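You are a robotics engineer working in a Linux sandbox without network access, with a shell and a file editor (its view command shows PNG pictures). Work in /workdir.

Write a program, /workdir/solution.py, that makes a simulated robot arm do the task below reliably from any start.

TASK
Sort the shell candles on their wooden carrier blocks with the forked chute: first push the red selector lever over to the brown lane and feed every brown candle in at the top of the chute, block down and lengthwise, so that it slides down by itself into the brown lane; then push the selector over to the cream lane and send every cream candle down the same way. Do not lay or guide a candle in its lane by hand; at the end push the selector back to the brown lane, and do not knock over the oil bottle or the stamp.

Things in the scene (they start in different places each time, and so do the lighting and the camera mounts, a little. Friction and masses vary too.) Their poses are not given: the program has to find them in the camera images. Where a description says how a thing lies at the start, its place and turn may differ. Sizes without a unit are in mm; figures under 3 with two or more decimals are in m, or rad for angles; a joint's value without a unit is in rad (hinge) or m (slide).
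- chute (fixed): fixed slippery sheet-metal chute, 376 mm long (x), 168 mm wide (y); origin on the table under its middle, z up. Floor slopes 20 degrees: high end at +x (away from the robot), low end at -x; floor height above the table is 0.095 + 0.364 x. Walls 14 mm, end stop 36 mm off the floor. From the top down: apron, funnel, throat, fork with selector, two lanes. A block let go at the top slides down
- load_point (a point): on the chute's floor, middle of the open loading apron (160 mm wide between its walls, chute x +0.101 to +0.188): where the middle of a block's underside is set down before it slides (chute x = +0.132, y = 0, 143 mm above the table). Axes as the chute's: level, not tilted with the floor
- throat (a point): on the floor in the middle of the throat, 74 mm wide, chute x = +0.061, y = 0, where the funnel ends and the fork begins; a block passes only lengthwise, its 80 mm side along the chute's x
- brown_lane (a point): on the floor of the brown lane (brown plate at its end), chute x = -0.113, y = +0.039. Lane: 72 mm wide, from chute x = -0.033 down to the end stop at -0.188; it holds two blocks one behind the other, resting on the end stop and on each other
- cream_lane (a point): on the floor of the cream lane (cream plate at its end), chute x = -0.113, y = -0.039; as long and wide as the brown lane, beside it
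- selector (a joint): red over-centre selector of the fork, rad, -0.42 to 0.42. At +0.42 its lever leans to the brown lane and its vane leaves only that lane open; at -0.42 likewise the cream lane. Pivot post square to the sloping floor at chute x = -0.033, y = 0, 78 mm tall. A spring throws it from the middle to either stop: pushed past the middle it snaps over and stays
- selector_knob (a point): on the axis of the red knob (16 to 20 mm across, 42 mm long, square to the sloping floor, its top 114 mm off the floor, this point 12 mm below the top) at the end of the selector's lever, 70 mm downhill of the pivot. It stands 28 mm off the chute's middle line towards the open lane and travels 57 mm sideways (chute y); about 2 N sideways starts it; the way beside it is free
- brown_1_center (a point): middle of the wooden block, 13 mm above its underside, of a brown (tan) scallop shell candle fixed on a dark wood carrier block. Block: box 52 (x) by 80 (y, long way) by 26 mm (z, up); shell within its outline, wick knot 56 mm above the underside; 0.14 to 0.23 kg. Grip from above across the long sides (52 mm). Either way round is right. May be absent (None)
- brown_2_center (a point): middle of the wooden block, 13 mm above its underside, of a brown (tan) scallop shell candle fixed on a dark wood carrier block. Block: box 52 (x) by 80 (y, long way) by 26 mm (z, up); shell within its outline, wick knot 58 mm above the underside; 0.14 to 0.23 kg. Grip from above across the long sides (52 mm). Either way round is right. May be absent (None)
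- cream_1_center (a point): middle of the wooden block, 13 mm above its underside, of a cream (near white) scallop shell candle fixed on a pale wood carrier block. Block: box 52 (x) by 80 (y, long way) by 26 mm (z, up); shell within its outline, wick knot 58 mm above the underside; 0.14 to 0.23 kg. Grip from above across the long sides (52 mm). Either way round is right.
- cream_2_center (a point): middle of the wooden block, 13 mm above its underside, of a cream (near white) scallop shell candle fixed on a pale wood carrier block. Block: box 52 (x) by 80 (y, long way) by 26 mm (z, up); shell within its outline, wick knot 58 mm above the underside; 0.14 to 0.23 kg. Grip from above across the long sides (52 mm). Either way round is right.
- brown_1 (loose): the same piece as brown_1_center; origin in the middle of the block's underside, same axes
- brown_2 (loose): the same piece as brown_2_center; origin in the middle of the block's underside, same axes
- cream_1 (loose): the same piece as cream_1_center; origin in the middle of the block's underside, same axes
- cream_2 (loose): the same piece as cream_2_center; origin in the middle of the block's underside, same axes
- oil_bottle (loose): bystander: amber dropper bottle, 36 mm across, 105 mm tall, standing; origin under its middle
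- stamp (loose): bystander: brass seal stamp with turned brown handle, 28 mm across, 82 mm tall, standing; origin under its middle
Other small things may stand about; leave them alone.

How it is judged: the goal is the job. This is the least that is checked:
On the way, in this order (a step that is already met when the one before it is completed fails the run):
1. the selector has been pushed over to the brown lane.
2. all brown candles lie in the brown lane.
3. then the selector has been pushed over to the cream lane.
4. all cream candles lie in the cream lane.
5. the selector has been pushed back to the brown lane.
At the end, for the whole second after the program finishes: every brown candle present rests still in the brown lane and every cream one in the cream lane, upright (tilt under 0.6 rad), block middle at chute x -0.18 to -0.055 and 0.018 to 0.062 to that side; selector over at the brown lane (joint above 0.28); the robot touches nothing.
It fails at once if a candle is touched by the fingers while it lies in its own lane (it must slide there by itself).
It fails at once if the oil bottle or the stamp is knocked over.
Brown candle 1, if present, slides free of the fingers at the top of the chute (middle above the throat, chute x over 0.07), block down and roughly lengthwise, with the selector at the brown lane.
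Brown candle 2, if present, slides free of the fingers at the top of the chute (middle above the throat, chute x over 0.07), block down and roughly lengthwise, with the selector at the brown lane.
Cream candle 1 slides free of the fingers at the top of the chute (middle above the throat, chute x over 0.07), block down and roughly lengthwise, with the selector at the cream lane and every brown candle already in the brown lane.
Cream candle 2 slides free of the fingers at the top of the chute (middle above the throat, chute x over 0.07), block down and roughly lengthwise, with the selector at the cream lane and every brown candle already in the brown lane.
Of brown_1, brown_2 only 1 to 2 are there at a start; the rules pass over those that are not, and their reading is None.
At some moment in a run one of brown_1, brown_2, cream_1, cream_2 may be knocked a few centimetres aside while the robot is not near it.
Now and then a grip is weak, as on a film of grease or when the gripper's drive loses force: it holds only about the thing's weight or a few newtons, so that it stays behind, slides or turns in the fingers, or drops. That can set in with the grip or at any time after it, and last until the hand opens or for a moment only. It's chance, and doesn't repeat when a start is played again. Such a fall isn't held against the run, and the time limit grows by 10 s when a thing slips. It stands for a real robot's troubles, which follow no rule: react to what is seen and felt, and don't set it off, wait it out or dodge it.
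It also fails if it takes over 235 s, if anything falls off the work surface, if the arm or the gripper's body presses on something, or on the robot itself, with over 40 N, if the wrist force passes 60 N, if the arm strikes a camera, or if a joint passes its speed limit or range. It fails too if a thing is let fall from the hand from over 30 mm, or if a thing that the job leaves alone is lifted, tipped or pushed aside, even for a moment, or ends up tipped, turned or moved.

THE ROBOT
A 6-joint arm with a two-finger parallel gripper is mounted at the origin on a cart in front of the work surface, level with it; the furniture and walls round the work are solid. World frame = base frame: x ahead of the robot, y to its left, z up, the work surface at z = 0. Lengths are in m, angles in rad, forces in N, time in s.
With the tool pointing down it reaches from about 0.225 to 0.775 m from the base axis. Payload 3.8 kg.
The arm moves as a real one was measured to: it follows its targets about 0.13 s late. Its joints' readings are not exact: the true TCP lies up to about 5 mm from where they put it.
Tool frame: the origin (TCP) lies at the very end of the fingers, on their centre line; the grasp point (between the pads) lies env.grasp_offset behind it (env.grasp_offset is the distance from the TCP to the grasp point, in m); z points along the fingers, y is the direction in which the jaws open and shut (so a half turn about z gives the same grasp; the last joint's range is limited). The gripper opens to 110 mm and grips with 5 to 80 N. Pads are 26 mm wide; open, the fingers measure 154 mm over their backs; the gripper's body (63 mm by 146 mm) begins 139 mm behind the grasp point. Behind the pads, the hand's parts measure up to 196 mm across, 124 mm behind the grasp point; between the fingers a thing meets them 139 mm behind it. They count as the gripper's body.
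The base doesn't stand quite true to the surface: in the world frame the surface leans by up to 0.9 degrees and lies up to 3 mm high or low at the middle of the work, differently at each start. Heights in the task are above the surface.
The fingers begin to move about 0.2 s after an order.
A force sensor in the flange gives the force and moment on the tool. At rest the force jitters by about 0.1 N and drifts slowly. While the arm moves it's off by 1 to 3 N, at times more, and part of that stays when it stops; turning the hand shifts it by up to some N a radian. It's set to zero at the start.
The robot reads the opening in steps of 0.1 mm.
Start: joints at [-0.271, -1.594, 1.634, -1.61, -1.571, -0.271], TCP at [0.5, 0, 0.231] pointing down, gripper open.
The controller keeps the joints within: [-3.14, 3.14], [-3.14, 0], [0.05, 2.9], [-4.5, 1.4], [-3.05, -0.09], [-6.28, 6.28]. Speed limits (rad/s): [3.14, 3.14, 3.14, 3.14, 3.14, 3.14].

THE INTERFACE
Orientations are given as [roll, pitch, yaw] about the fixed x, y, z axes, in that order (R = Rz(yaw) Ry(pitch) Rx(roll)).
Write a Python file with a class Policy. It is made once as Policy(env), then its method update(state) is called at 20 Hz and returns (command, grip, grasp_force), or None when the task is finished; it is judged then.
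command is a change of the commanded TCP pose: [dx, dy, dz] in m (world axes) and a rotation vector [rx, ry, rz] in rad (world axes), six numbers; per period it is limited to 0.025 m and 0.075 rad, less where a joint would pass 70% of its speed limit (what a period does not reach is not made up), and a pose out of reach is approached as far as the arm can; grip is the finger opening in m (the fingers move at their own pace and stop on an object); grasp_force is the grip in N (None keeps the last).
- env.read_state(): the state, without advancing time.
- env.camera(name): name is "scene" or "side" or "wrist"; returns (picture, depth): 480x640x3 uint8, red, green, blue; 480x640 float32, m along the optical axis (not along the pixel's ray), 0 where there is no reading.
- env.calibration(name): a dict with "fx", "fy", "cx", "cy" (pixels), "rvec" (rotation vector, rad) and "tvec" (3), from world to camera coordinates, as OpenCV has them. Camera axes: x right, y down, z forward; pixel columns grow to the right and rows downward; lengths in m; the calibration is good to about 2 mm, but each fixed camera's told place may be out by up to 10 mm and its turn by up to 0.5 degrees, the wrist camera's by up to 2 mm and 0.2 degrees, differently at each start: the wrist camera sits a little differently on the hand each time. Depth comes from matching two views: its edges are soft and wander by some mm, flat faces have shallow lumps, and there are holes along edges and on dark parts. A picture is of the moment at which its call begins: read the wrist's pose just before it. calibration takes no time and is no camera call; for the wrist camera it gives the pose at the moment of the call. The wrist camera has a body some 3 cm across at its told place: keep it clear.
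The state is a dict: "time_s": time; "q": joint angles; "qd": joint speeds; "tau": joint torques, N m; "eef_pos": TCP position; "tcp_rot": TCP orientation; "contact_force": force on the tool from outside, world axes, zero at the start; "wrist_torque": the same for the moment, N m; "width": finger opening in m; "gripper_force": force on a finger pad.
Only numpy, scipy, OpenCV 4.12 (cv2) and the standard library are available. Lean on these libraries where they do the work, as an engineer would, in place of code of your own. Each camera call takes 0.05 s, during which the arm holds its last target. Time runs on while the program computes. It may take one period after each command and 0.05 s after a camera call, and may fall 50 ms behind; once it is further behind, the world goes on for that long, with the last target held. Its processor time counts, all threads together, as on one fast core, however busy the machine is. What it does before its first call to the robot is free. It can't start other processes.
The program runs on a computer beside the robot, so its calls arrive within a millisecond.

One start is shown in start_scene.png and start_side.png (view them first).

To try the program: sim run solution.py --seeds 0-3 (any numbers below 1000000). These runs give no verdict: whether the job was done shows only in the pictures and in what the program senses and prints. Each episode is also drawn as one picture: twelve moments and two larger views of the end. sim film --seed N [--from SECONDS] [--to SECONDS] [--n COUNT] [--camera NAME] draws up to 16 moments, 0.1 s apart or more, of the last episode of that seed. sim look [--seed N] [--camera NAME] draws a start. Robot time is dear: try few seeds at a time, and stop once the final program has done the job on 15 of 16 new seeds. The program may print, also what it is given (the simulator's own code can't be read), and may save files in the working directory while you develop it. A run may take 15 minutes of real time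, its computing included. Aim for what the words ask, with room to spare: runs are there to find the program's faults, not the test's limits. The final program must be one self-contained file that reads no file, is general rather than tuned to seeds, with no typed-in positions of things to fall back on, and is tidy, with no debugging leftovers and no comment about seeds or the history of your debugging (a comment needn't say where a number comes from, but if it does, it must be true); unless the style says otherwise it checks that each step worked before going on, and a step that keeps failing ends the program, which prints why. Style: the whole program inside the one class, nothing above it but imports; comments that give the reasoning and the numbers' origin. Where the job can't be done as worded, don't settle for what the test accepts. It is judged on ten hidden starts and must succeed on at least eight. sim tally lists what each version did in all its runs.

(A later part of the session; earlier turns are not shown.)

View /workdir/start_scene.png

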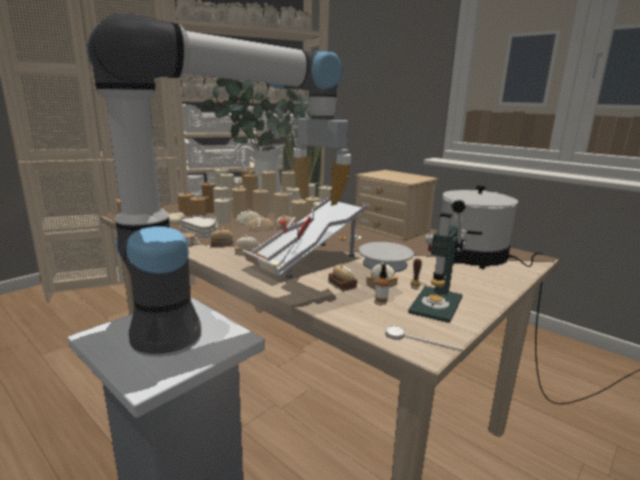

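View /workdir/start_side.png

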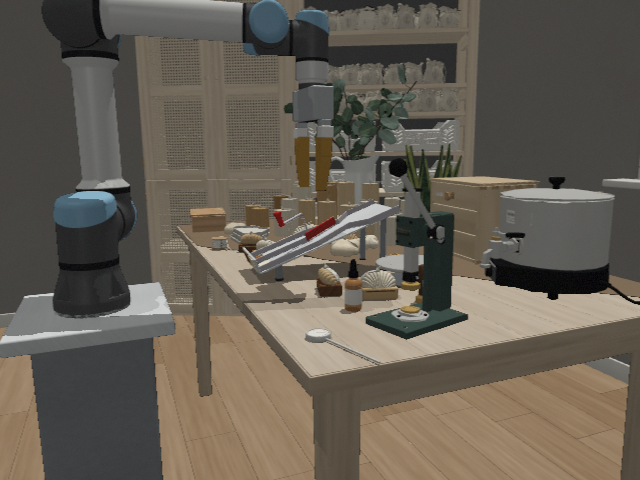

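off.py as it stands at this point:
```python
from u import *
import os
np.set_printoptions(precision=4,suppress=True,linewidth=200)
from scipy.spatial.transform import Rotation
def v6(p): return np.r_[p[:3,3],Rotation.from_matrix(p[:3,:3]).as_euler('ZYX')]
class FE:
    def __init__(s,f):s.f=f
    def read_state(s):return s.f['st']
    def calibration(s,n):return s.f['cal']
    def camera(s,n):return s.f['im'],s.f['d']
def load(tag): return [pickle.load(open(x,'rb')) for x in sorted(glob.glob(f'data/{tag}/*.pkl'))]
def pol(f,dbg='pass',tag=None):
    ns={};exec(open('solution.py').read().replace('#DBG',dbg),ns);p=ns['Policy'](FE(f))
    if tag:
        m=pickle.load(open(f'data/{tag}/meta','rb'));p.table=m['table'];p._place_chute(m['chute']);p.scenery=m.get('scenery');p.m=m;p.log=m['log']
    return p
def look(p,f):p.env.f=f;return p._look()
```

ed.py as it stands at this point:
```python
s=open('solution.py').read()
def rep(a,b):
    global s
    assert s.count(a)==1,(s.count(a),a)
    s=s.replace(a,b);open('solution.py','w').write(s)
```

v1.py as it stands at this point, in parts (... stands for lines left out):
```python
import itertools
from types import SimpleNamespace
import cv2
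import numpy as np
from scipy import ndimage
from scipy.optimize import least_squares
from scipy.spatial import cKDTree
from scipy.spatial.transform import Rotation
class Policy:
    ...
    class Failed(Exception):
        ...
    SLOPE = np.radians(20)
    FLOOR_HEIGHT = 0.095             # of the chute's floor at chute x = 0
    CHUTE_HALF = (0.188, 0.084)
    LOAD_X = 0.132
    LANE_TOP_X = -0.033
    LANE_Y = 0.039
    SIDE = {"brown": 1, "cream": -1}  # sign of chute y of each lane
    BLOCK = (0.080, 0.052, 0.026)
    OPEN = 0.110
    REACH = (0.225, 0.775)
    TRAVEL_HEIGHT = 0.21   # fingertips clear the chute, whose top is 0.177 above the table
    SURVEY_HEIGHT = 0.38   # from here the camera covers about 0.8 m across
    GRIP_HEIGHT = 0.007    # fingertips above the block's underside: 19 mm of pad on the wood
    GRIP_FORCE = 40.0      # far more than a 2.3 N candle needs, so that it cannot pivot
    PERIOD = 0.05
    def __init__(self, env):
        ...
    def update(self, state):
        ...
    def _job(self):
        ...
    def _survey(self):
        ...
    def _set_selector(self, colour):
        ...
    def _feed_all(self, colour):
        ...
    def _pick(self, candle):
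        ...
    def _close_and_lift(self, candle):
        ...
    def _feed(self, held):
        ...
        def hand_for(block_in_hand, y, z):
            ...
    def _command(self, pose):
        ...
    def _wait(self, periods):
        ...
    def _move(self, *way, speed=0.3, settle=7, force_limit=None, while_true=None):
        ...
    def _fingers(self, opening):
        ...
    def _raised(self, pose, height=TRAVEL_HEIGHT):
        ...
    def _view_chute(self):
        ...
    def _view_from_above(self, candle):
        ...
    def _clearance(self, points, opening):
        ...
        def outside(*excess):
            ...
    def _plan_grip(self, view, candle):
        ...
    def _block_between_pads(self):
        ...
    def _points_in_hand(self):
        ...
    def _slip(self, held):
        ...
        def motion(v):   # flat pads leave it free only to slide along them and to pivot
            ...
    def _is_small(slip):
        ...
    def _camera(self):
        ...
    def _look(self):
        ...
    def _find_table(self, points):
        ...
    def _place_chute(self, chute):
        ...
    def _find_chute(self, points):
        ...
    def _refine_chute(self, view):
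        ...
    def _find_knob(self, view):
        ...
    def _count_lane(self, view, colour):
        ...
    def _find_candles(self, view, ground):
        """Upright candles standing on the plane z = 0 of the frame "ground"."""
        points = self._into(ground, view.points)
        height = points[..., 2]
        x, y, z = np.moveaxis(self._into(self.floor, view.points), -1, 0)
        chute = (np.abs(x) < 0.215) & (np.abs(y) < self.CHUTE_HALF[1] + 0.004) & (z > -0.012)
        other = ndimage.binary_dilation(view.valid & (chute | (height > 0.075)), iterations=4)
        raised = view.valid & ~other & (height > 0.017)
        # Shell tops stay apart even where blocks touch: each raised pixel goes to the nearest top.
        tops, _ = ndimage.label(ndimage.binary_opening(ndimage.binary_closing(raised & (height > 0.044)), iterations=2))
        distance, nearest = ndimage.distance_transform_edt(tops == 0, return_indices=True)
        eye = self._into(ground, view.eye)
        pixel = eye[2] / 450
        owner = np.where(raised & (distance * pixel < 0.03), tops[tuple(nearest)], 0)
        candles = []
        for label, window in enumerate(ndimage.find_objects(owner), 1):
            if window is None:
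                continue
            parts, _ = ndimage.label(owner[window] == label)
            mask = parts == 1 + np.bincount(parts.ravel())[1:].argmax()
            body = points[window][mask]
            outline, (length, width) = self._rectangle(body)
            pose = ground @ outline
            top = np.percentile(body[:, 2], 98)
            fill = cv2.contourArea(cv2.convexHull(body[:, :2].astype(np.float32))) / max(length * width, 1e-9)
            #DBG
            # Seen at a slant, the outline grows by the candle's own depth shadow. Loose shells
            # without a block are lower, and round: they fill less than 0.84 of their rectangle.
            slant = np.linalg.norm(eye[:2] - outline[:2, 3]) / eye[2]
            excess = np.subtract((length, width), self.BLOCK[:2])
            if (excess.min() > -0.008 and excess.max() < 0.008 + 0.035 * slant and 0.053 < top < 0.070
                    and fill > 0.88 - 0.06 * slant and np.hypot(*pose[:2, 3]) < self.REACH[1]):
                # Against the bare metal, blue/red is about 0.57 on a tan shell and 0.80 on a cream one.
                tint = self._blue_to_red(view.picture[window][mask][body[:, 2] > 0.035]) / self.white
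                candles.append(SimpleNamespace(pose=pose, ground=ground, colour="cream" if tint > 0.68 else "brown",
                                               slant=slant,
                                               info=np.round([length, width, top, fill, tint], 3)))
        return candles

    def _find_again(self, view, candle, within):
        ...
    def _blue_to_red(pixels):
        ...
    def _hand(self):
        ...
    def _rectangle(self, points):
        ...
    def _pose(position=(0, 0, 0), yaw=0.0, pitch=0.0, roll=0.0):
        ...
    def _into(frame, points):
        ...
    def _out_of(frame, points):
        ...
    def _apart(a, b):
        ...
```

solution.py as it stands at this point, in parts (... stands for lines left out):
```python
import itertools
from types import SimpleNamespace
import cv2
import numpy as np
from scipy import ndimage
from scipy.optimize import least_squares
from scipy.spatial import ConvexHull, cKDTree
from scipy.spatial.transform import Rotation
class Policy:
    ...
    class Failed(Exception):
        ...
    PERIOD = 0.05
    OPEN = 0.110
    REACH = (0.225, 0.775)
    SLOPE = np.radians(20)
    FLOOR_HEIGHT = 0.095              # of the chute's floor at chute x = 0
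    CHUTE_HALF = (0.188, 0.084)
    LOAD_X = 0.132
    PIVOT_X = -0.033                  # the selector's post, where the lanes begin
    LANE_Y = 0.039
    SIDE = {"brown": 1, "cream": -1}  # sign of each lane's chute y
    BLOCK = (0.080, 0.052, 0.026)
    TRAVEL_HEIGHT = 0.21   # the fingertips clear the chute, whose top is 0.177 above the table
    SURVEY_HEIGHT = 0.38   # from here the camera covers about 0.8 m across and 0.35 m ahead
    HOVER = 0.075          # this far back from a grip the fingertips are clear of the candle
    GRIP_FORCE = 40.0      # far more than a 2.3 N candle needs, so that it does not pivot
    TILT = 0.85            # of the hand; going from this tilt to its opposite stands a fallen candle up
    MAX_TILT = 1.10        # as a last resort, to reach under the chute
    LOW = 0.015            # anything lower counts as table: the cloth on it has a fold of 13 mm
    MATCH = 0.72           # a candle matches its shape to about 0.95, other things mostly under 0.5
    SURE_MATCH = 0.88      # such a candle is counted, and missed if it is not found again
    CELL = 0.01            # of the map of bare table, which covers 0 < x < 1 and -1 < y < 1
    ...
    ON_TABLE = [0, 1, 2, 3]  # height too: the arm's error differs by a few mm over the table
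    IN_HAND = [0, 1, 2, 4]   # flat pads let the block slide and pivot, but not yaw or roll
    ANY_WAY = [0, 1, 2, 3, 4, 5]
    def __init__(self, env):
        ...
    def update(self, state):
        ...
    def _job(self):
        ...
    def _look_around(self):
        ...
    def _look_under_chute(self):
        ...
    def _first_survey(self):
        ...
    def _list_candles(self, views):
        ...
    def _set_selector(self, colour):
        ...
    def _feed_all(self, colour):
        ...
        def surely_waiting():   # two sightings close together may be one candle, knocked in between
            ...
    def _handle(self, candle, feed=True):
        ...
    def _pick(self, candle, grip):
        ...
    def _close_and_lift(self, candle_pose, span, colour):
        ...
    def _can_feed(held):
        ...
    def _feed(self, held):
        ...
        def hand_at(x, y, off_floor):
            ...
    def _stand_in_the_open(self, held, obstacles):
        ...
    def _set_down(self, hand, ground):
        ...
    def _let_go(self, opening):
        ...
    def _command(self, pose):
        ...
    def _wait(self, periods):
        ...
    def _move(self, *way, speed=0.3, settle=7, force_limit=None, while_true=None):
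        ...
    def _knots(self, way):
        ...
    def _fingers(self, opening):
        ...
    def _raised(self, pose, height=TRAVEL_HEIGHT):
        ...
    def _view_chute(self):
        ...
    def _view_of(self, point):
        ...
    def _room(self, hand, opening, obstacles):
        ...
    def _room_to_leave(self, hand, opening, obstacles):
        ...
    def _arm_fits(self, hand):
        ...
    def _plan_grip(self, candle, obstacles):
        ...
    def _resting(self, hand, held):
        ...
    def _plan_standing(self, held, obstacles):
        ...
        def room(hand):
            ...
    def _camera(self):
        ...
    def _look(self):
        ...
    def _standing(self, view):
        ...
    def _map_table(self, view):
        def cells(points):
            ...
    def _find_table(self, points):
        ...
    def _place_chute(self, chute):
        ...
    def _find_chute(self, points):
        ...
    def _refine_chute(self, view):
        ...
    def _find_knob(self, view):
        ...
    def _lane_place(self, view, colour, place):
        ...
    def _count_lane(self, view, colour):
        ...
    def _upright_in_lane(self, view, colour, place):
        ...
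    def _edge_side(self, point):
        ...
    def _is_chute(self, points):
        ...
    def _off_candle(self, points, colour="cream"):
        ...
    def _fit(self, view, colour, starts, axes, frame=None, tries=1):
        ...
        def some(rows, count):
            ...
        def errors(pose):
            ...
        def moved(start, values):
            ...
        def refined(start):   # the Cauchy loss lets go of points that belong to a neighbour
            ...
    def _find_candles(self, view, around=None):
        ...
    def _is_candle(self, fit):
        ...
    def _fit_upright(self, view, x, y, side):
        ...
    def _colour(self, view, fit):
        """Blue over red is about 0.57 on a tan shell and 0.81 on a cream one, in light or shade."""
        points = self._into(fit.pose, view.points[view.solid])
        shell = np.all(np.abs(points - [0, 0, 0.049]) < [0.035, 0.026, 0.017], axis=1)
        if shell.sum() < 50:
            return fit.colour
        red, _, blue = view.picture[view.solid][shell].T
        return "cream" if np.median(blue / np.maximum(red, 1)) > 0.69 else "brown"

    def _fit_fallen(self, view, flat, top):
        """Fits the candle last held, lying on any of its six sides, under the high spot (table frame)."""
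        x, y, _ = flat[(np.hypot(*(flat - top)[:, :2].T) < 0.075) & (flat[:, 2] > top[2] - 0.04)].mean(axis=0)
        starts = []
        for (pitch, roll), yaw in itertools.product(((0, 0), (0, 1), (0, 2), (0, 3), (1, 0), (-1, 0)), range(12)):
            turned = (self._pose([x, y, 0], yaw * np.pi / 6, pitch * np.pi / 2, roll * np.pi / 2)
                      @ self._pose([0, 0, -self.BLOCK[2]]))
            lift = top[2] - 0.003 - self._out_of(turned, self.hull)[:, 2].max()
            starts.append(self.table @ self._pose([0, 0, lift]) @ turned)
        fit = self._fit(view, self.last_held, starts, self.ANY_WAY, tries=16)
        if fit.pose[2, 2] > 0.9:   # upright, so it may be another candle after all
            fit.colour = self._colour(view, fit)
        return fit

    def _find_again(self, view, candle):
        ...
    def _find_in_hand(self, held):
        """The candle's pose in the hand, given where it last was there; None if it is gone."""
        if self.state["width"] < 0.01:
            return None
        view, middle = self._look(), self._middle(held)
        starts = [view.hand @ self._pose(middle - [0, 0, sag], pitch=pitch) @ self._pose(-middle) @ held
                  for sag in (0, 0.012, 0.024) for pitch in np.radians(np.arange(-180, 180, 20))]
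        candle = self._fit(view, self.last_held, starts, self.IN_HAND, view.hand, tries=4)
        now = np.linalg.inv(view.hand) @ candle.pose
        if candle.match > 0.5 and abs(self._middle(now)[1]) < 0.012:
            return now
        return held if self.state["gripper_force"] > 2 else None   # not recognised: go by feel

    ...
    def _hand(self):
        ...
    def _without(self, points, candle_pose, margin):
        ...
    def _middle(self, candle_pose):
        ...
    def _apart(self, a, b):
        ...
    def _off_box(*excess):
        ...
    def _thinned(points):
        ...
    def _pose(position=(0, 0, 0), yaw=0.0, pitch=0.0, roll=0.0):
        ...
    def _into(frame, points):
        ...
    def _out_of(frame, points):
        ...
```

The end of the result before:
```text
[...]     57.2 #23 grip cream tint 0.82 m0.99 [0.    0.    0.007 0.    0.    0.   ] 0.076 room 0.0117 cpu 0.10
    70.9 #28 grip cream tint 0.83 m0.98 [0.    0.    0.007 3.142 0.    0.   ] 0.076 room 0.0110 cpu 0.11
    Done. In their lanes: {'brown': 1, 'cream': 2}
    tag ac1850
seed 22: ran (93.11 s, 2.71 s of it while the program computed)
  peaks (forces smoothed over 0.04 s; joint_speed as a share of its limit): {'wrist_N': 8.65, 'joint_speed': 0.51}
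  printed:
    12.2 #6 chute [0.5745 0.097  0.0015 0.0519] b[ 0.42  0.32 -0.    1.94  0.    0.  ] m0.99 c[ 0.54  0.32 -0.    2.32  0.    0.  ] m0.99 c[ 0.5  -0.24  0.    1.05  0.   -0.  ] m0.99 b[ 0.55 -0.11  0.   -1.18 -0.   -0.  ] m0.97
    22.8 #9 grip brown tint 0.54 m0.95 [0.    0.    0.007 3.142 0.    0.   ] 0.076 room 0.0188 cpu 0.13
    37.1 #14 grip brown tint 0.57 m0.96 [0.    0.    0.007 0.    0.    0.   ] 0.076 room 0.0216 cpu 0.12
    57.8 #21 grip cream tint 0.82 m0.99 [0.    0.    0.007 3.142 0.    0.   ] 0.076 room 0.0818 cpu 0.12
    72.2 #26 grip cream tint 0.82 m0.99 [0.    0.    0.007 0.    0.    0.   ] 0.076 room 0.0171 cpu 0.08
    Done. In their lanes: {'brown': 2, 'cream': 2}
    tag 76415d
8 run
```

```bash
cd /workdir; cat > a13.py <<'E'
from off import *
tag='ec7d75';F=load(tag);p=pol(F[0],"print('   ',tries,v6(pose)[:4],round(match,2))",tag=tag);p.last_held='brown'
for i in (21,34):
    print(i);v=look(p,F[i]);print(len(p._find_candles(v,np.array([.565,-.18,.026]))))
cv2.imwrite('m.png',np.hstack([F[i]['im'] for i in (21,34,35)])[...,::-1])
for tag,ids in (('2eb154',(16,17)),('b17396',(17,18,24,25)),('37f6bd',(16,17)),('79f32b',(29,30))):
    F=load(tag);p=pol(F[0],tag=tag)
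    for i in ids:
        v=look(p,F[i]);c='cream' if i>20 else 'brown'
        y=max((0,np.pi),key=lambda y:p._fit(v,c,[v.hand@p._pose([0,0,-.007],y)],[0,1,2],v.hand).match)
        print(tag,i,np.round([p._fit(v,c,[v.hand@p._pose([0,0,.019],pitch=a)@p._pose([0,0,-.026],y)],[0,1,2],v.hand).match for a in np.arange(-.6,.61,.1)],2))
E
OMP_NUM_THREADS=1 python3 a13.py
```

View /workdir/m.png

```text
21
Traceback (most recent call last):
  File "/workdir/a13.py", line 4, in <module>
    print(i);v=look(p,F[i]);print(len(p._find_candles(v,np.array([.565,-.18,.026]))))
                                      ~~~~~~~~~~~~~~~^^^^^^^^^^^^^^^^^^^^^^^^^^^^^^
  File "<string>", line 787, in _find_candles
  File "<string>", line 827, in _fit_fallen
  File "<string>", line 760, in _fit
NameError: name 'v6' is not defined
```

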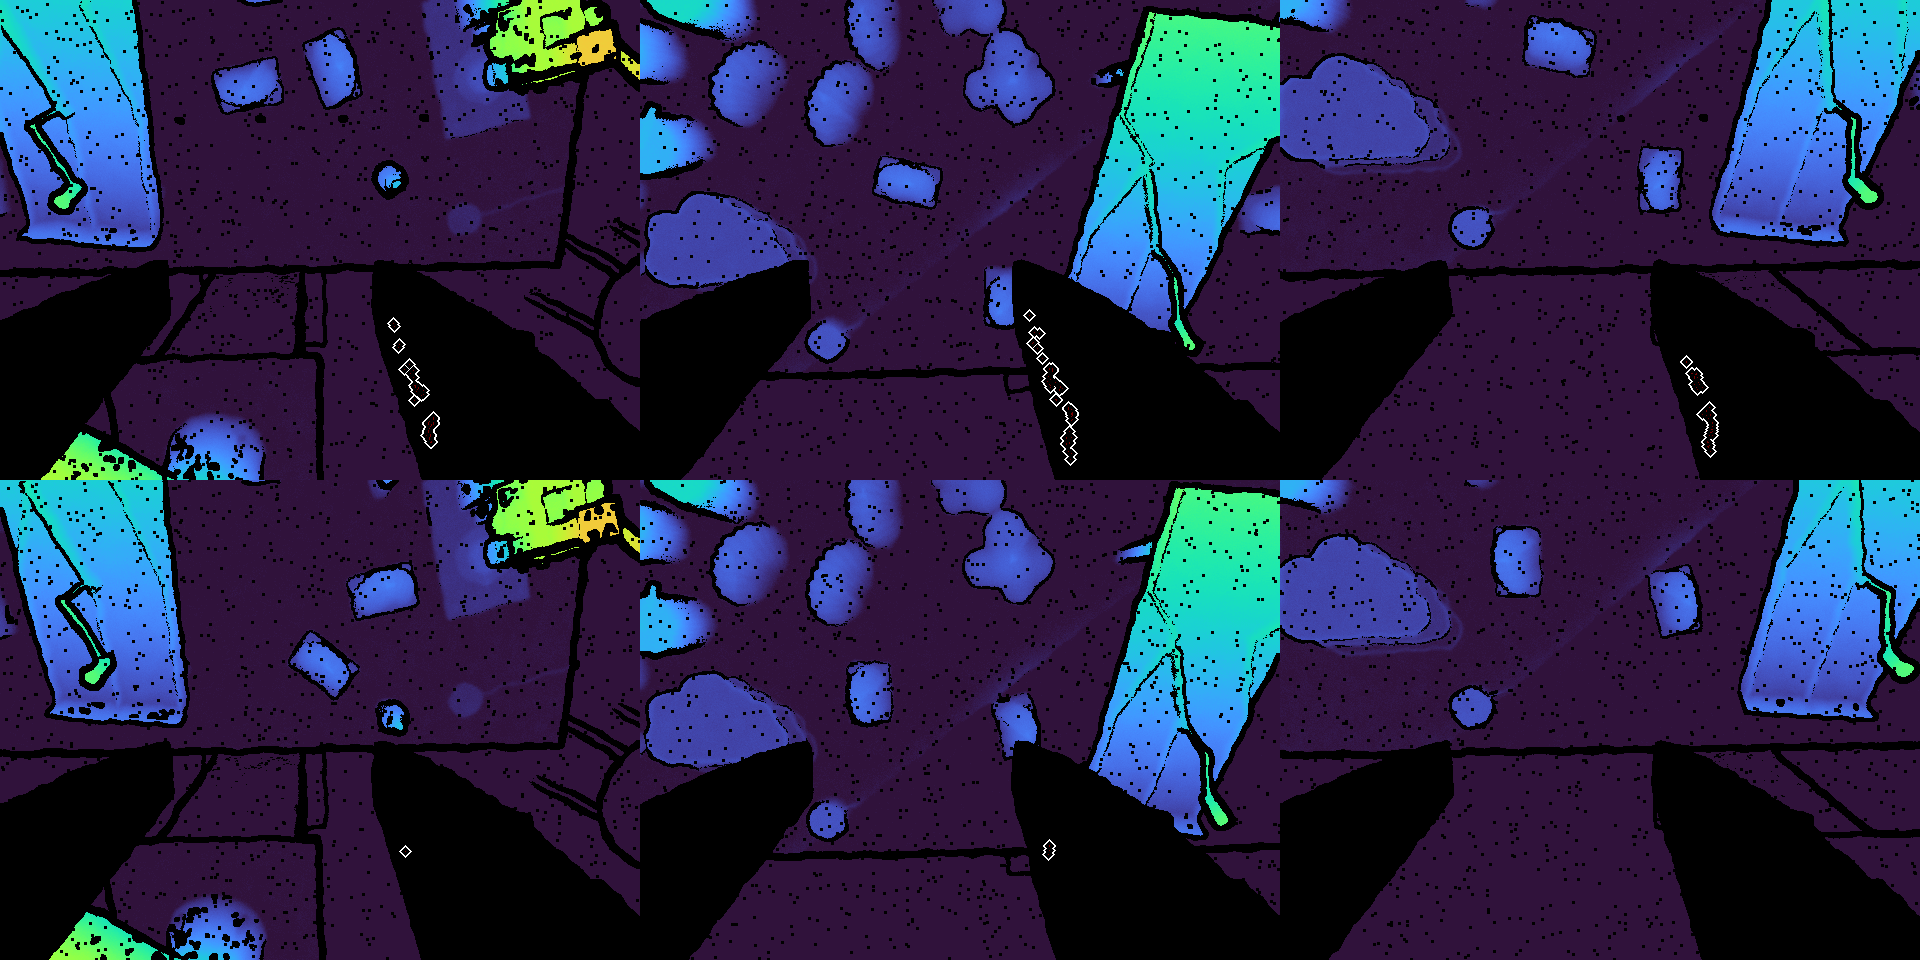

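```bash
cd /workdir; sed -i "s/ns={};exec/ns={'v6':v6};exec/" off.py; OMP_NUM_THREADS=1 python3 a13.py
```

View /workdir/m.png

```text
21
    16 [ 0.6208 -0.2198  0.0049 -2.376 ] 0.83
1
34
    4 [ 0.626  -0.2181  0.0006 -2.7471] 0.99
    2 [ 0.6261 -0.218   0.0006 -2.742 ] 0.99
1
2eb154 16 [0.78 0.82 0.88 0.94 0.96 0.95 0.94 0.95 0.86 0.79 0.78 0.72 0.67]
2eb154 17 [0.79 0.84 0.9  0.95 0.96 0.95 0.96 0.94 0.89 0.84 0.79 0.74 0.69]
b17396 17 [0.79 0.83 0.89 0.94 0.96 0.96 0.97 0.95 0.9  0.8  0.78 0.72 0.69]
b17396 18 [0.78 0.83 0.89 0.95 0.96 0.95 0.97 0.95 0.9  0.84 0.78 0.72 0.67]
b17396 24 [0.7  0.77 0.83 0.92 0.96 0.97 0.98 0.96 0.91 0.87 0.81 0.75 0.69]
b17396 25 [0.7  0.77 0.85 0.94 0.97 0.97 0.98 0.96 0.91 0.86 0.79 0.73 0.69]
37f6bd 16 [0.79 0.84 0.9  0.95 0.96 0.95 0.97 0.95 0.9  0.83 0.79 0.75 0.7 ]
37f6bd 17 [0.78 0.8  0.87 0.93 0.95 0.95 0.96 0.95 0.89 0.84 0.8  0.75 0.71]
79f32b 29 [0.89 0.94 0.96 0.98 0.97 0.93 0.89 0.84 0.73 0.71 0.67 0.64 0.63]
79f32b 30 [0.95 0.97 0.97 0.94 0.88 0.8  0.71 0.68 0.64 0.62 0.62 0.61 0.59]
```

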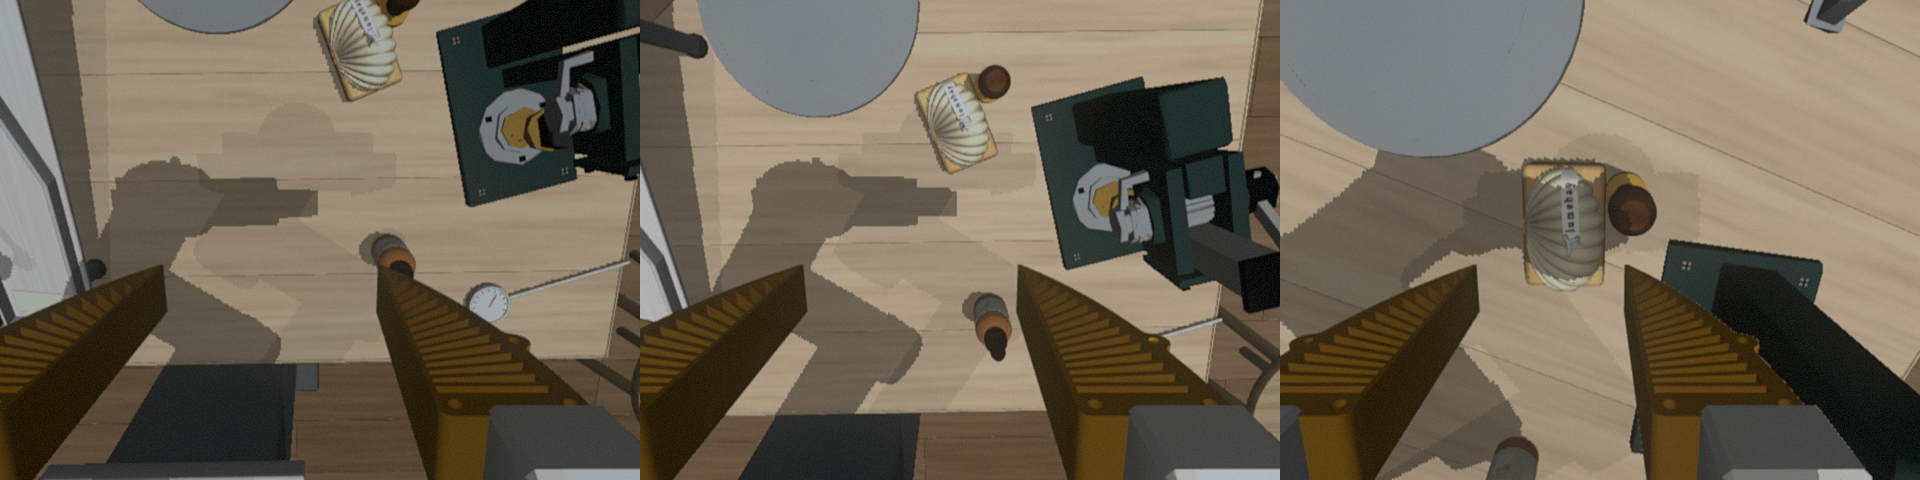

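```bash
cd /workdir; python3 - <<'E'
from ed import rep
rep("""        if fit.pose[2, 2] > 0.9:   # upright, so it may be another candle after all
            fit.colour = self._colour(view, fit)
        return fit
""","""        if fit.pose[2, 2] > 0.85:   # about upright: it may simply stand on the table, or be another candle
            standing = self._fit_upright(view, *self._into(self.table, self._middle(fit.pose))[:2], 0)
            if standing.match > fit.match - 0.03:
                return standing
            fit.colour = self._colour(view, fit)
        return fit
""")
rep("""        now = np.linalg.inv(view.hand) @ candle.pose
""","""        # The round shell looks nearly the same turned by 0.15 rad: believe only a turn that fits better.
        unturned = self._fit(view, self.last_held, [view.hand @ held], self.IN_HAND[:3], view.hand)
        if unturned.match > candle.match - 0.04:
            candle = unturned
        now = np.linalg.inv(view.hand) @ candle.pose
""")
rep("> 0.69 else","> 0.68 else")
E
OMP_NUM_THREADS=1 python3 a13.py | head -9; sed -i '/#DBG/d' solution.py; awk 'length>120{print FILENAME": "FNR}' solution.py; wc -l solution.py; sed -n 1,470p solution.py
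```

```text
21
    16 [ 0.6208 -0.2198  0.0049 -2.376 ] 0.83
    4 [ 0.6271 -0.2168  0.0007 -2.7601] 0.97
    2 [ 0.627  -0.2168  0.0007 -2.7574] 0.97
1
34
    4 [ 0.626  -0.2181  0.0006 -2.7471] 0.99
    2 [ 0.6261 -0.218   0.0006 -2.742 ] 0.99
1
898 solution.py
import itertools
from types import SimpleNamespace

import cv2
import numpy as np
from scipy import ndimage
from scipy.optimize import least_squares
from scipy.spatial import ConvexHull, cKDTree
from scipy.spatial.transform import Rotation


class Policy:
    """Sorts the shell candles down the forked chute.

    The job is one generator, _job, which yields a command per period. Everything is measured with
    the wrist camera: it rides on the hand, so most of the arm's own position error cancels.

    Poses are 4x4 matrices. The "hand" frame is the tool frame turned over: origin at the TCP,
    x towards the camera's side, y along the jaws, z up the fingers. A candle's frame has its origin
    under the block and x along the 80 mm side, so a plain grip has the same axes as the candle.
    """

    class Failed(Exception):
        """A step kept failing; the message says which."""

    # From the task description.
    PERIOD = 0.05
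    OPEN = 0.110
    REACH = (0.225, 0.775)
    SLOPE = np.radians(20)
    FLOOR_HEIGHT = 0.095              # of the chute's floor at chute x = 0
    CHUTE_HALF = (0.188, 0.084)
    LOAD_X = 0.132
    PIVOT_X = -0.033                  # the selector's post, where the lanes begin
    LANE_Y = 0.039
    SIDE = {"brown": 1, "cream": -1}  # sign of each lane's chute y
    BLOCK = (0.080, 0.052, 0.026)

    TRAVEL_HEIGHT = 0.21   # the fingertips clear the chute, whose top is 0.177 above the table
    SURVEY_HEIGHT = 0.38   # from here the camera covers about 0.8 m across and 0.35 m ahead
    HOVER = 0.075          # this far back from a grip the fingertips are clear of the candle
    GRIP_FORCE = 40.0      # far more than a 2.3 N candle needs, so that it does not pivot
    TILT = 0.85            # of the hand; going from this tilt to its opposite stands a fallen candle up
    MAX_TILT = 1.10        # as a last resort, to reach under the chute
    LOW = 0.015            # anything lower counts as table: the cloth on it has a fold of 13 mm
    MATCH = 0.72           # a candle matches its shape to about 0.95, other things mostly under 0.5
    SURE_MATCH = 0.88      # such a candle is counted, and missed if it is not found again
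    CELL = 0.01            # of the map of bare table, which covers 0 < x < 1 and -1 < y < 1

    # What a fit may change, as indices into x, y, z, yaw, pitch, roll.
    ON_TABLE = [0, 1, 2, 3]  # height too: the arm's error differs by a few mm over the table
    IN_HAND = [0, 1, 2, 4]   # flat pads let the block slide and pivot, but not yaw or roll
    ANY_WAY = [0, 1, 2, 3, 4, 5]

    def __init__(self, env):
        # Each kind of shell is an ellipsoid (pose, radii) fitted to the wrist camera's depth, to 2 mm rms.
        self.shells = {"brown": (self._pose([0, -0.0025, 0.0234], roll=1.11), np.array([0.043, 0.036, 0.020])),
                       "cream": (self._pose([0, -0.0053, 0.0151], roll=1.15), np.array([0.049, 0.047, 0.022]))}
        grid = np.mgrid[-40:41:4, -26:27:4, 0:61:2].reshape(3, -1).T / 1000
        inside = grid[self._off_candle(grid) < 1e-6]
        self.hull = inside[ConvexHull(inside).vertices]

        self.env = env
        self.state = env.read_state()
        self.target = self._hand()
        self.opening = self.OPEN
        self.camera_in_hand = self._into(self._hand(), self._camera()[0][:3, 3])
        self.table = None        # frame on the work surface
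        self.chute = None        # the chute's own frame
        self.floor = None        # frame on its sloping floor: x uphill, z square to the floor
        self.scenery = cKDTree(np.empty((0, 3)))   # all that stands on the table, except the candles
        self.bare = np.zeros((100, 200), bool)
        self.waiting = []        # candles last seen outside the lanes
        self.last_held = None    # colour of the candle last gripped
        self.script = self._job()

    def update(self, state):
        self.state = state
        try:
            return next(self.script, None)
        except self.Failed as why:
            print("Stopped:", why)
            return None

    # ------------------------------------------------------------------ the job

    def _job(self):
        yield from self._first_survey()
        totals = {}
        for colour in ("brown", "cream"):
            yield from self._set_selector(colour)
            totals[colour] = yield from self._feed_all(colour)
        view = yield from self._set_selector("brown")
        for colour, total in totals.items():
            if self._count_lane(view, colour) != total:
                raise self.Failed(f"at the last look the {colour} lane does not hold what was fed")
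            if not all(self._upright_in_lane(view, colour, place) for place in range(total)):
                raise self.Failed(f"a {colour} candle lies tipped in its lane, where it may not be touched")
        print("Done. In their lanes:", totals)

    def _look_around(self):
        """Four overlapping pictures of the table within the arm's reach. The first looks outwards,
        to take in the tops of tall things beside the work as well."""
        self.opening = self.OPEN
        views = []
        for x, y, roll in ((0.43, -0.20, -0.28), (0.58, -0.14, 0), (0.58, 0.36, 0), (0.42, 0.38, 0)):
            yield from self._move(self._pose([x, y, self.SURVEY_HEIGHT], roll=roll))
            views.append(self._look())
        return views

    def _look_under_chute(self):
        """A slanting picture of each side: a candle may stand under the chute's edge."""
        views = []
        for side in (1, -1):
            views.append((yield from self._view_of(self._out_of(self.chute, [0, side * self.CHUTE_HALF[1], 0.03]))))
        return views

    def _first_survey(self):
        views = yield from self._look_around()
        points = np.vstack([view.points[view.solid][::3] for view in views])
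        self._find_table(points)
        self._find_chute(points)
        views.append((yield from self._view_chute()))
        self._refine_chute(views[-1])
        points = self._thinned(np.vstack([self._standing(view) for view in views]))
        self.scenery = cKDTree(points)
        self._list_candles(views[:-1] + (yield from self._look_under_chute()))
        for candle in self.waiting:
            points = self._without(points, candle.pose, 0.012)
        self.scenery = cKDTree(points)

    def _list_candles(self, views):
        self.waiting = []
        seen = [candle for view in views for candle in self._find_candles(view)]
        for candle in sorted(seen, key=lambda c: -c.match):
            if all(self._apart(candle, other) > 0.04 for other in self.waiting):
                self.waiting.append(candle)
        for view in views:
            self._map_table(view)

    def _set_selector(self, colour):
        """Pushes the knob over with the flat inner face of one finger of the open hand."""
        side = self.SIDE[colour]
        for attempt in itertools.count():
            view = yield from self._view_chute()
            if side * self._find_knob(view)[1] > 0.02:   # it rests 28 mm from the middle
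                return view
            if attempt == 3:
                raise self.Failed(f"the selector does not go over to the {colour} lane")
            # The lever's given sizes put the knob point at chute x = -0.128, z = 0.157, and 6 mm
            # further downhill at mid-stroke. The pad starts 14 mm clear of the knob and leaves it
            # 16 mm past the middle, short of the stop; the spring does the rest.
            start, end = (self.chute @ self._pose([-0.132, side * (pad + self.OPEN / 2), 0.149])
                          for pad in (-0.052, 0.006 + 0.004 * attempt))
            yield from self._move(self._raised(start))
            if (yield from self._move(start, speed=0.08, force_limit=8)):
                yield from self._move(end, speed=0.05, force_limit=15)
            yield from self._move(self._raised(self.target), settle=0)

    def _feed_all(self, colour):
        """Feeds candles until the lane is seen to hold all of this colour; returns their number."""
        def surely_waiting():   # two sightings close together may be one candle, knocked in between
            sure = [c for c in self.waiting if c.colour == colour and c.match > self.SURE_MATCH]
            return 2 if any(self._apart(c, sure[0]) > 0.1 for c in sure) else min(1, len(sure))

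        total, in_lane, searches = (2 if colour == "cream" else max(1, surely_waiting())), 0, 0
        for _ in range(14):
            candles = [c for c in self.waiting if c.colour == colour]
            # A single brown candle is taken for the only one after a fresh search shows no second.
            if in_lane == 2 or (in_lane == total and searches > 0 and not candles):
                return in_lane
            if candles:
                if not (yield from self._handle(candles[0])):
                    continue
                due, searches = in_lane + 1, 0
                total = max(total, due)
                in_lane = self._count_lane((yield from self._view_chute()), colour)
                if in_lane >= due:
                    continue
            if searches == 3:
                raise self.Failed(f"a {colour} candle is neither in its lane nor anywhere it can be fetched from")
            searches += 1
            views = (yield from self._look_around()) + (yield from self._look_under_chute())
            views.append((yield from self._view_chute()))
            self._list_candles(views)
            in_lane = self._count_lane(views[-1], colour)
            total = min(2, max(total, in_lane + surely_waiting()))
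        raise self.Failed(f"after many tries only {in_lane} of {total} {colour} candles are in their lane")

    def _handle(self, candle, feed=True):
        """One try at a candle: feeds it or, if it cannot be gripped right for that, stands it in the
        open. Returns whether it may have gone down the chute."""
        # It may have been knocked aside since it was listed, so look again from close above.
        self.waiting = [c for c in self.waiting if c is not candle]
        for _ in range(2):
            view = yield from self._view_of(self._middle(candle.pose))
            listed, candle = candle, self._find_again(view, candle)
            if candle is None:
                return False
            if self._apart(candle, listed) < 0.03:
                break
        self.waiting = [c for c in self.waiting if self._apart(c, candle) > 0.04]
        self._map_table(view)
        obstacles = self._without(np.vstack([self._standing(view), self.scenery.data]), candle.pose, 0.007)
        grip = self._plan_grip(candle, obstacles)
        if grip is None:
            neighbour = min(self.waiting, key=lambda c: self._apart(c, candle), default=None)
            self.waiting.append(candle)
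            print(f"No room for the fingers at a {candle.colour} candle.")
            # A neighbour of the same colour is fed next anyway; one of the other is moved aside.
            if feed and neighbour and neighbour.colour != candle.colour and self._apart(neighbour, candle) < 0.16:
                yield from self._handle(neighbour, feed=False)
            return False
        held = yield from self._pick(candle, grip)
        if held is None:
            self.waiting.append(candle)
            return False
        if feed and self._can_feed(held):
            held = yield from self._feed(held)
            if held is None:
                return True
        candle.pose = yield from self._stand_in_the_open(held, obstacles)
        self.waiting.insert(0, candle)
        return False

    def _pick(self, candle, grip):
        """Grips the candle and lifts it a little. Returns its pose in the hand, or None."""
        self.opening = grip.opening
        hover = candle.pose @ grip.pose @ self._pose([0, 0, self.HOVER])
        yield from self._move(self._raised(hover), settle=2)
        yield from self._move(hover, speed=0.2)
        standing = candle.pose[:3, 2] @ self.table[:3, 2] > 0.9999
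        seen = self._fit(self._look(), candle.colour, [candle.pose], self.ON_TABLE if standing else self.ANY_WAY)
        if seen.match > 0.6 and self._apart(seen, candle) < 0.009:   # still there; the fingers hide part of it
            pose = seen.pose @ grip.pose
            if (yield from self._move(pose @ self._pose([0, 0, 0.06]), pose, speed=0.06, force_limit=8)):
                held = yield from self._close_and_lift(seen.pose, grip.span, candle.colour)
                if held is not None:
                    return held
        yield from self._let_go(grip.opening)
        return None

    def _close_and_lift(self, candle_pose, span, colour):
        yield from self._fingers(0.0)
        self.last_held = colour
        if abs(self.state["width"] - span) > 0.007:
            return None
        # The pads centre the block and square it to themselves.
        held = np.linalg.inv(self.target) @ candle_pose
        across = max(held[:3, :2].T, key=lambda axis: abs(axis[1]))
        square = Rotation.align_vectors([[0, np.sign(across[1]), 0]], [across])[0].as_matrix()
        middle = self._out_of(held, np.array([0, 0, self.BLOCK[2] / 2])) * [1, 0, 1]
        held[:3, :3] = square @ held[:3, :3]
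        held[:3, 3] = middle - held[:3, 2] * self.BLOCK[2] / 2

        # A candle at or under the chute's edge is first drawn out until it is 12 mm clear of it.
        x, y, z = self._into(self.floor, self._out_of(candle_pose, self.hull)).T
        side = np.sign(y.mean())
        overlap = self.CHUTE_HALF[1] + 0.012 - (side * y).min()
        out = self.target
        if overlap > 0 and z.min() < -0.015 and np.abs(x).min() < 0.22:
            out = self._pose(side * overlap * self.chute[:3, 1]) @ out
            yield from self._move(self._pose([0, 0, 0.003]) @ out, speed=0.05, settle=0, force_limit=20)
        before = self._middle(out @ held)[2]
        yield from self._move(self._pose([0, 0, 0.02]) @ out, speed=0.08, settle=3, force_limit=25)
        now = self._find_in_hand(held)
        if now is not None:
            slip = np.linalg.inv(held) @ now
            if np.linalg.norm(slip[:3, 3]) < 0.008 and Rotation.from_matrix(slip[:3, :3]).magnitude() < 0.25:
                return now
            gap = self._middle(self.target @ now)[2] - before
            yield from self._move(self._pose([0, 0, -max(gap, 0)]) @ self.target, speed=0.02, force_limit=5)
        print("The candle slipped on lifting: letting go to grip it again.")
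        return None

    @staticmethod
    def _can_feed(held):
        """Held across the long sides, and upright enough for the hand to stay clear on the apron."""
        return abs(held[1, 1]) > 0.9 and held[2, 2] > np.cos(0.55)

    def _feed(self, held):
        """Carries the candle to the apron, sets it flat on the slope and lets go. Returns None, or
        its pose in the hand if it has turned too far on the way to be fed."""
        def hand_at(x, y, off_floor):
            block = self._pose([x / np.cos(self.SLOPE), y, off_floor], yaw=0 if held[0, 0] > 0 else np.pi)
            return self.floor @ block @ np.linalg.inv(held)

        for _ in range(4):
            # Come in beside the apron, never over the lanes, from where a dropped candle could not be
            # fetched back. 36 mm off the floor clears the 14 mm wall even if the block sags to the
            # fingertips; once it leaves them the opening changes, and the move stops for a look.
            way = [hand_at(self.LOAD_X, 0, 0.036)]
            y = self._into(self.chute, self.target[:3, 3])[1]
            if abs(y) > self.CHUTE_HALF[1]:
                way.insert(0, hand_at(0.11, np.sign(y) * min(abs(y), 0.13), 0.044))
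            height = self._into(self.table, way[0][:3, 3])[2]
            width = self.state["width"]
            arrived = yield from self._move(self._raised(self.target, height), *way, settle=3, force_limit=25,
                                            while_true=lambda: abs(self.state["width"] - width) < 0.003)
            if not arrived:
                yield from self._fingers(0.0)
            held = self._find_in_hand(held)
            if held is None:
                print("The candle slipped out of the fingers on the way.")
                break
            if not self._can_feed(held):
                print("The candle turned in the fingers: standing it on the table again.")
                return held
            if arrived:
                yield from self._set_down(hand_at(self.LOAD_X, 0, 0), self.floor)
                break
        else:
            return held
        yield from self._let_go(0.085)
        return None

    def _stand_in_the_open(self, held, obstacles):
        """Puts the held candle on bare table, as upright as the hand can turn it; returns its pose."""
        way, hand = self._plan_standing(held, obstacles)
        opening = min(self.OPEN, self.state["width"] + 0.028)
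        yield from self._move(*way, speed=0.2, settle=3, force_limit=25)
        now = self._find_in_hand(held)
        if now is not None:
            held = now
            yield from self._set_down(self._resting(self.target, held), self.table)
        yield from self._let_go(opening)
        return hand @ held

    def _set_down(self, hand, ground):
        """Lowers the last few mm slowly, until the wrist feels the candle land."""
        up = ground[:3, 2]
        yield from self._move(self._pose(0.008 * up) @ hand, speed=0.08, settle=3, force_limit=8)
        yield from self._move(self._pose(-0.006 * up) @ hand, speed=0.012, force_limit=3.5)

    def _let_go(self, opening):
        yield from self._fingers(opening)
        yield from self._wait(6)   # time for the candle to settle, or to slide out between the fingers
        back = self.target @ self._pose([0, 0, self.HOVER])
        yield from self._move(back, self._raised(back), speed=0.2, settle=0)

    # ------------------------------------------------------------------ motion

    def _command(self, pose):
        shift = pose[:3, 3] - self.target[:3, 3]
        turn = Rotation.from_matrix(pose[:3, :3] @ self.target[:3, :3].T).as_rotvec()
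        self.target = pose
        return np.r_[shift, turn], self.opening, self.GRIP_FORCE

    def _wait(self, periods):
        for _ in range(periods):
            yield self._command(self.target)

    def _move(self, *way, speed=0.3, settle=7, force_limit=None, while_true=None):
        """Moves the hand through the poses, then waits "settle" periods for the lagging arm.
        Returns False if a change of force or the condition stopped it."""
        knots = self._knots(way)
        legs = np.diff(knots, axis=0)
        # 1.2 rad/s is 80% of the turn allowed per period. With the hand tilted far over, the wrist's
        # joints must turn faster than the hand does.
        turn_rate = 1.2 if np.abs(knots[:, 4:]).max() < 0.7 else 0.7
        times = np.r_[0, np.cumsum(np.maximum(np.linalg.norm(legs[:, :3], axis=1) / speed,
                                              np.linalg.norm(legs[:, 3:], axis=1) / turn_rate) + 1e-6)]
        # A running mean ramps the speed and rounds the corners.
        ramp = 3 if speed > 0.1 else 1
        clock = np.arange(1 - ramp, np.ceil(times[-1] / self.PERIOD) + ramp + 1) * self.PERIOD
        path = np.column_stack([np.interp(clock, times, column) for column in knots.T])
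        path = ndimage.uniform_filter1d(path, 2 * ramp + 1, axis=0, mode="nearest")
        force_before, fastest = np.array(self.state["contact_force"]), 0.0
        for row in np.vstack([path] + [path[-1]] * settle):
            yield self._command(self._pose(row[:3], *row[3:]))
            fastest = max(fastest, np.abs(self.state["qd"]).max())
            if force_limit and np.linalg.norm(self.state["contact_force"] - force_before) > force_limit:
                # The target runs ahead of the arm: take it back, in steps the controller accepts.
                stop = self._hand()
                while np.linalg.norm(back := stop[:3, 3] - self.target[:3, 3]) > 1e-6:
                    yield self._command(self._pose(back * min(1, 0.02 / np.linalg.norm(back))) @ self.target)
                yield from self._wait(3)
                return False
            if while_true and not while_true():
                return False
        # The controller cuts steps short at 2.2 rad/s or out of reach: then count on from where the arm is.
        if fastest > 2.0 or (settle >= 7 and np.linalg.norm(self.state["eef_pos"] - self.target[:3, 3]) > 0.003):
            yield from self._wait(7)
            self.target = self._hand()
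            if speed > 0.1:
                return (yield from self._move(way[-1], speed=0.05, force_limit=force_limit))
        return True

    def _knots(self, way):
        """The way as rows of x, y, z, yaw, pitch, roll, with any leg that would brush a thing taller
        than the chute lifted over it. Yaw stays within +-pi, so the last joint never winds up."""
        rows = [np.r_[p[:3, 3], Rotation.from_matrix(p[:3, :3]).as_euler("ZYX")] for p in (self.target, *way)]
        tall = self.scenery.data[self.scenery.data[:, 2] > 0.195][::2]
        knots = rows[:1]
        for start, end in zip(rows, rows[1:]):
            lift = np.zeros(6)
            while lift[2] < 0.2 and min(start[2], end[2]) > 0.17:
                rooms = [self._room(self._pose(row[:3], *row[3:]), self.state["width"], tall)
                         for row in np.linspace(start, end, 10) + lift]
                if min(rooms) >= min(0.015, rooms[0], rooms[-1]) - 0.003 and (min(rooms) > 0 or lift[2] == 0):
                    break
                lift[2] += 0.05
            knots += [start + lift, end + lift, end]
        return np.array(knots)

    def _fingers(self, opening):
        """Orders an opening and waits until the fingers, which start 0.2 s late, have stopped."""
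        self.opening = opening
        yield from self._wait(6)
        for _ in range(20):
            before = self.state["width"]
            yield from self._wait(2)
            if abs(self.state["width"] - before) < 0.0003:
                return

    def _raised(self, pose, height=TRAVEL_HEIGHT):
        """The pose moved straight up until both fingertips are at least this high above the table."""
        lowest = self._into(self.table, pose[:3, 3])[2] - abs(pose[2, 1]) * self.OPEN / 2
        return self._pose([0, 0, max(0.0, height - lowest)]) @ pose

    def _view_chute(self):
        """From this pose the whole chute is in the picture, its low end between the fingers."""
        self.opening = self.OPEN
        yield from self._move(self.chute @ self._pose([-0.03, 0, 0.32], pitch=-0.33))
        return self._look()

    def _view_of(self, point):
        """A close picture: from straight above or, by the chute's edge, leaning to see under it."""
        self.opening = self.OPEN
        lean = -0.6 * self._edge_side(point)
        pose = self._pose(point, roll=lean) @ self._pose(-self.camera_in_hand * [1, 1, 0])
        while pose[2, 3] < self.SURVEY_HEIGHT and (pose[2, 3] < self.TRAVEL_HEIGHT + abs(lean) * self.OPEN / 2
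                                                   or self._room(pose, self.OPEN, self.scenery.data) < 0.025):
            pose = pose @ self._pose([0, 0, 0.02])
        yield from self._move(pose)
        return self._look()

    # ------------------------------------------------------------------ planning

    def _room(self, hand, opening, obstacles):
        """Least distance from the obstacle points to the hand, its camera or the space behind them."""
        points = self._into(hand, obstacles)
        x, y, z = np.abs(points[:, 0]), np.abs(points[:, 1]), points[:, 2]
        # The fingers are wedges, as the wrist camera shows them: 7 mm thick at the tip, 43 mm from
        # about 85 mm up. The body is 63 by 146 mm and starts 158 mm up, with the wider wrist behind it.
        # The camera's body is given twice its stated size.
        thickness = np.clip(0.007 + 0.43 * z, 0.007, 0.043)
        fingers = self._off_box(x - np.clip(0.013 + 0.06 * z, 0.013, 0.022), y - opening / 2 - thickness, -z)
        body = self._off_box(x - np.where(z < 0.23, 0.032, 0.05), y - 0.073, 0.158 - z)
        x, y, z = (points - self.camera_in_hand).T
        camera = self._off_box(np.hypot(x, y) - 0.03, -z - 0.03)
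        return np.min([fingers, body, camera], initial=np.inf)

    def _room_to_leave(self, hand, opening, obstacles):
        """The same on the way out, which is also the way in: back along the fingers, then straight up."""
        hover = hand @ self._pose([0, 0, self.HOVER])
        return min(self._room(self._pose([0, 0, up]) @ hover, opening, obstacles) for up in (0.03, 0.06, 0.09))

    def _arm_fits(self, hand):
        """Whether the arm can hold the hand so, its wrist clear of the scenery and of the camera."""
        # The link lengths are a UR5e's; with them the given start joints give the given start pose.
        wrist = self._out_of(hand, np.array([0, 0, 0.341]))
        radius = np.hypot(*wrist[:2])
        if not 0.27 < radius < 0.8 or abs(np.arctan2(hand[1, 0], hand[0, 0])) > 2.9:   # yaw's seam is at pi
            return False
        heading = np.arctan2(wrist[1], wrist[0]) - np.arcsin(0.133 / radius)
        left = np.array([-np.sin(heading), np.cos(heading), 0])
        ahead = np.cross(left, hand[:3, 2])
        bend = wrist - 0.1 * ahead / np.linalg.norm(ahead)
        joints = np.array([wrist, bend, bend - 0.133 * left])
```

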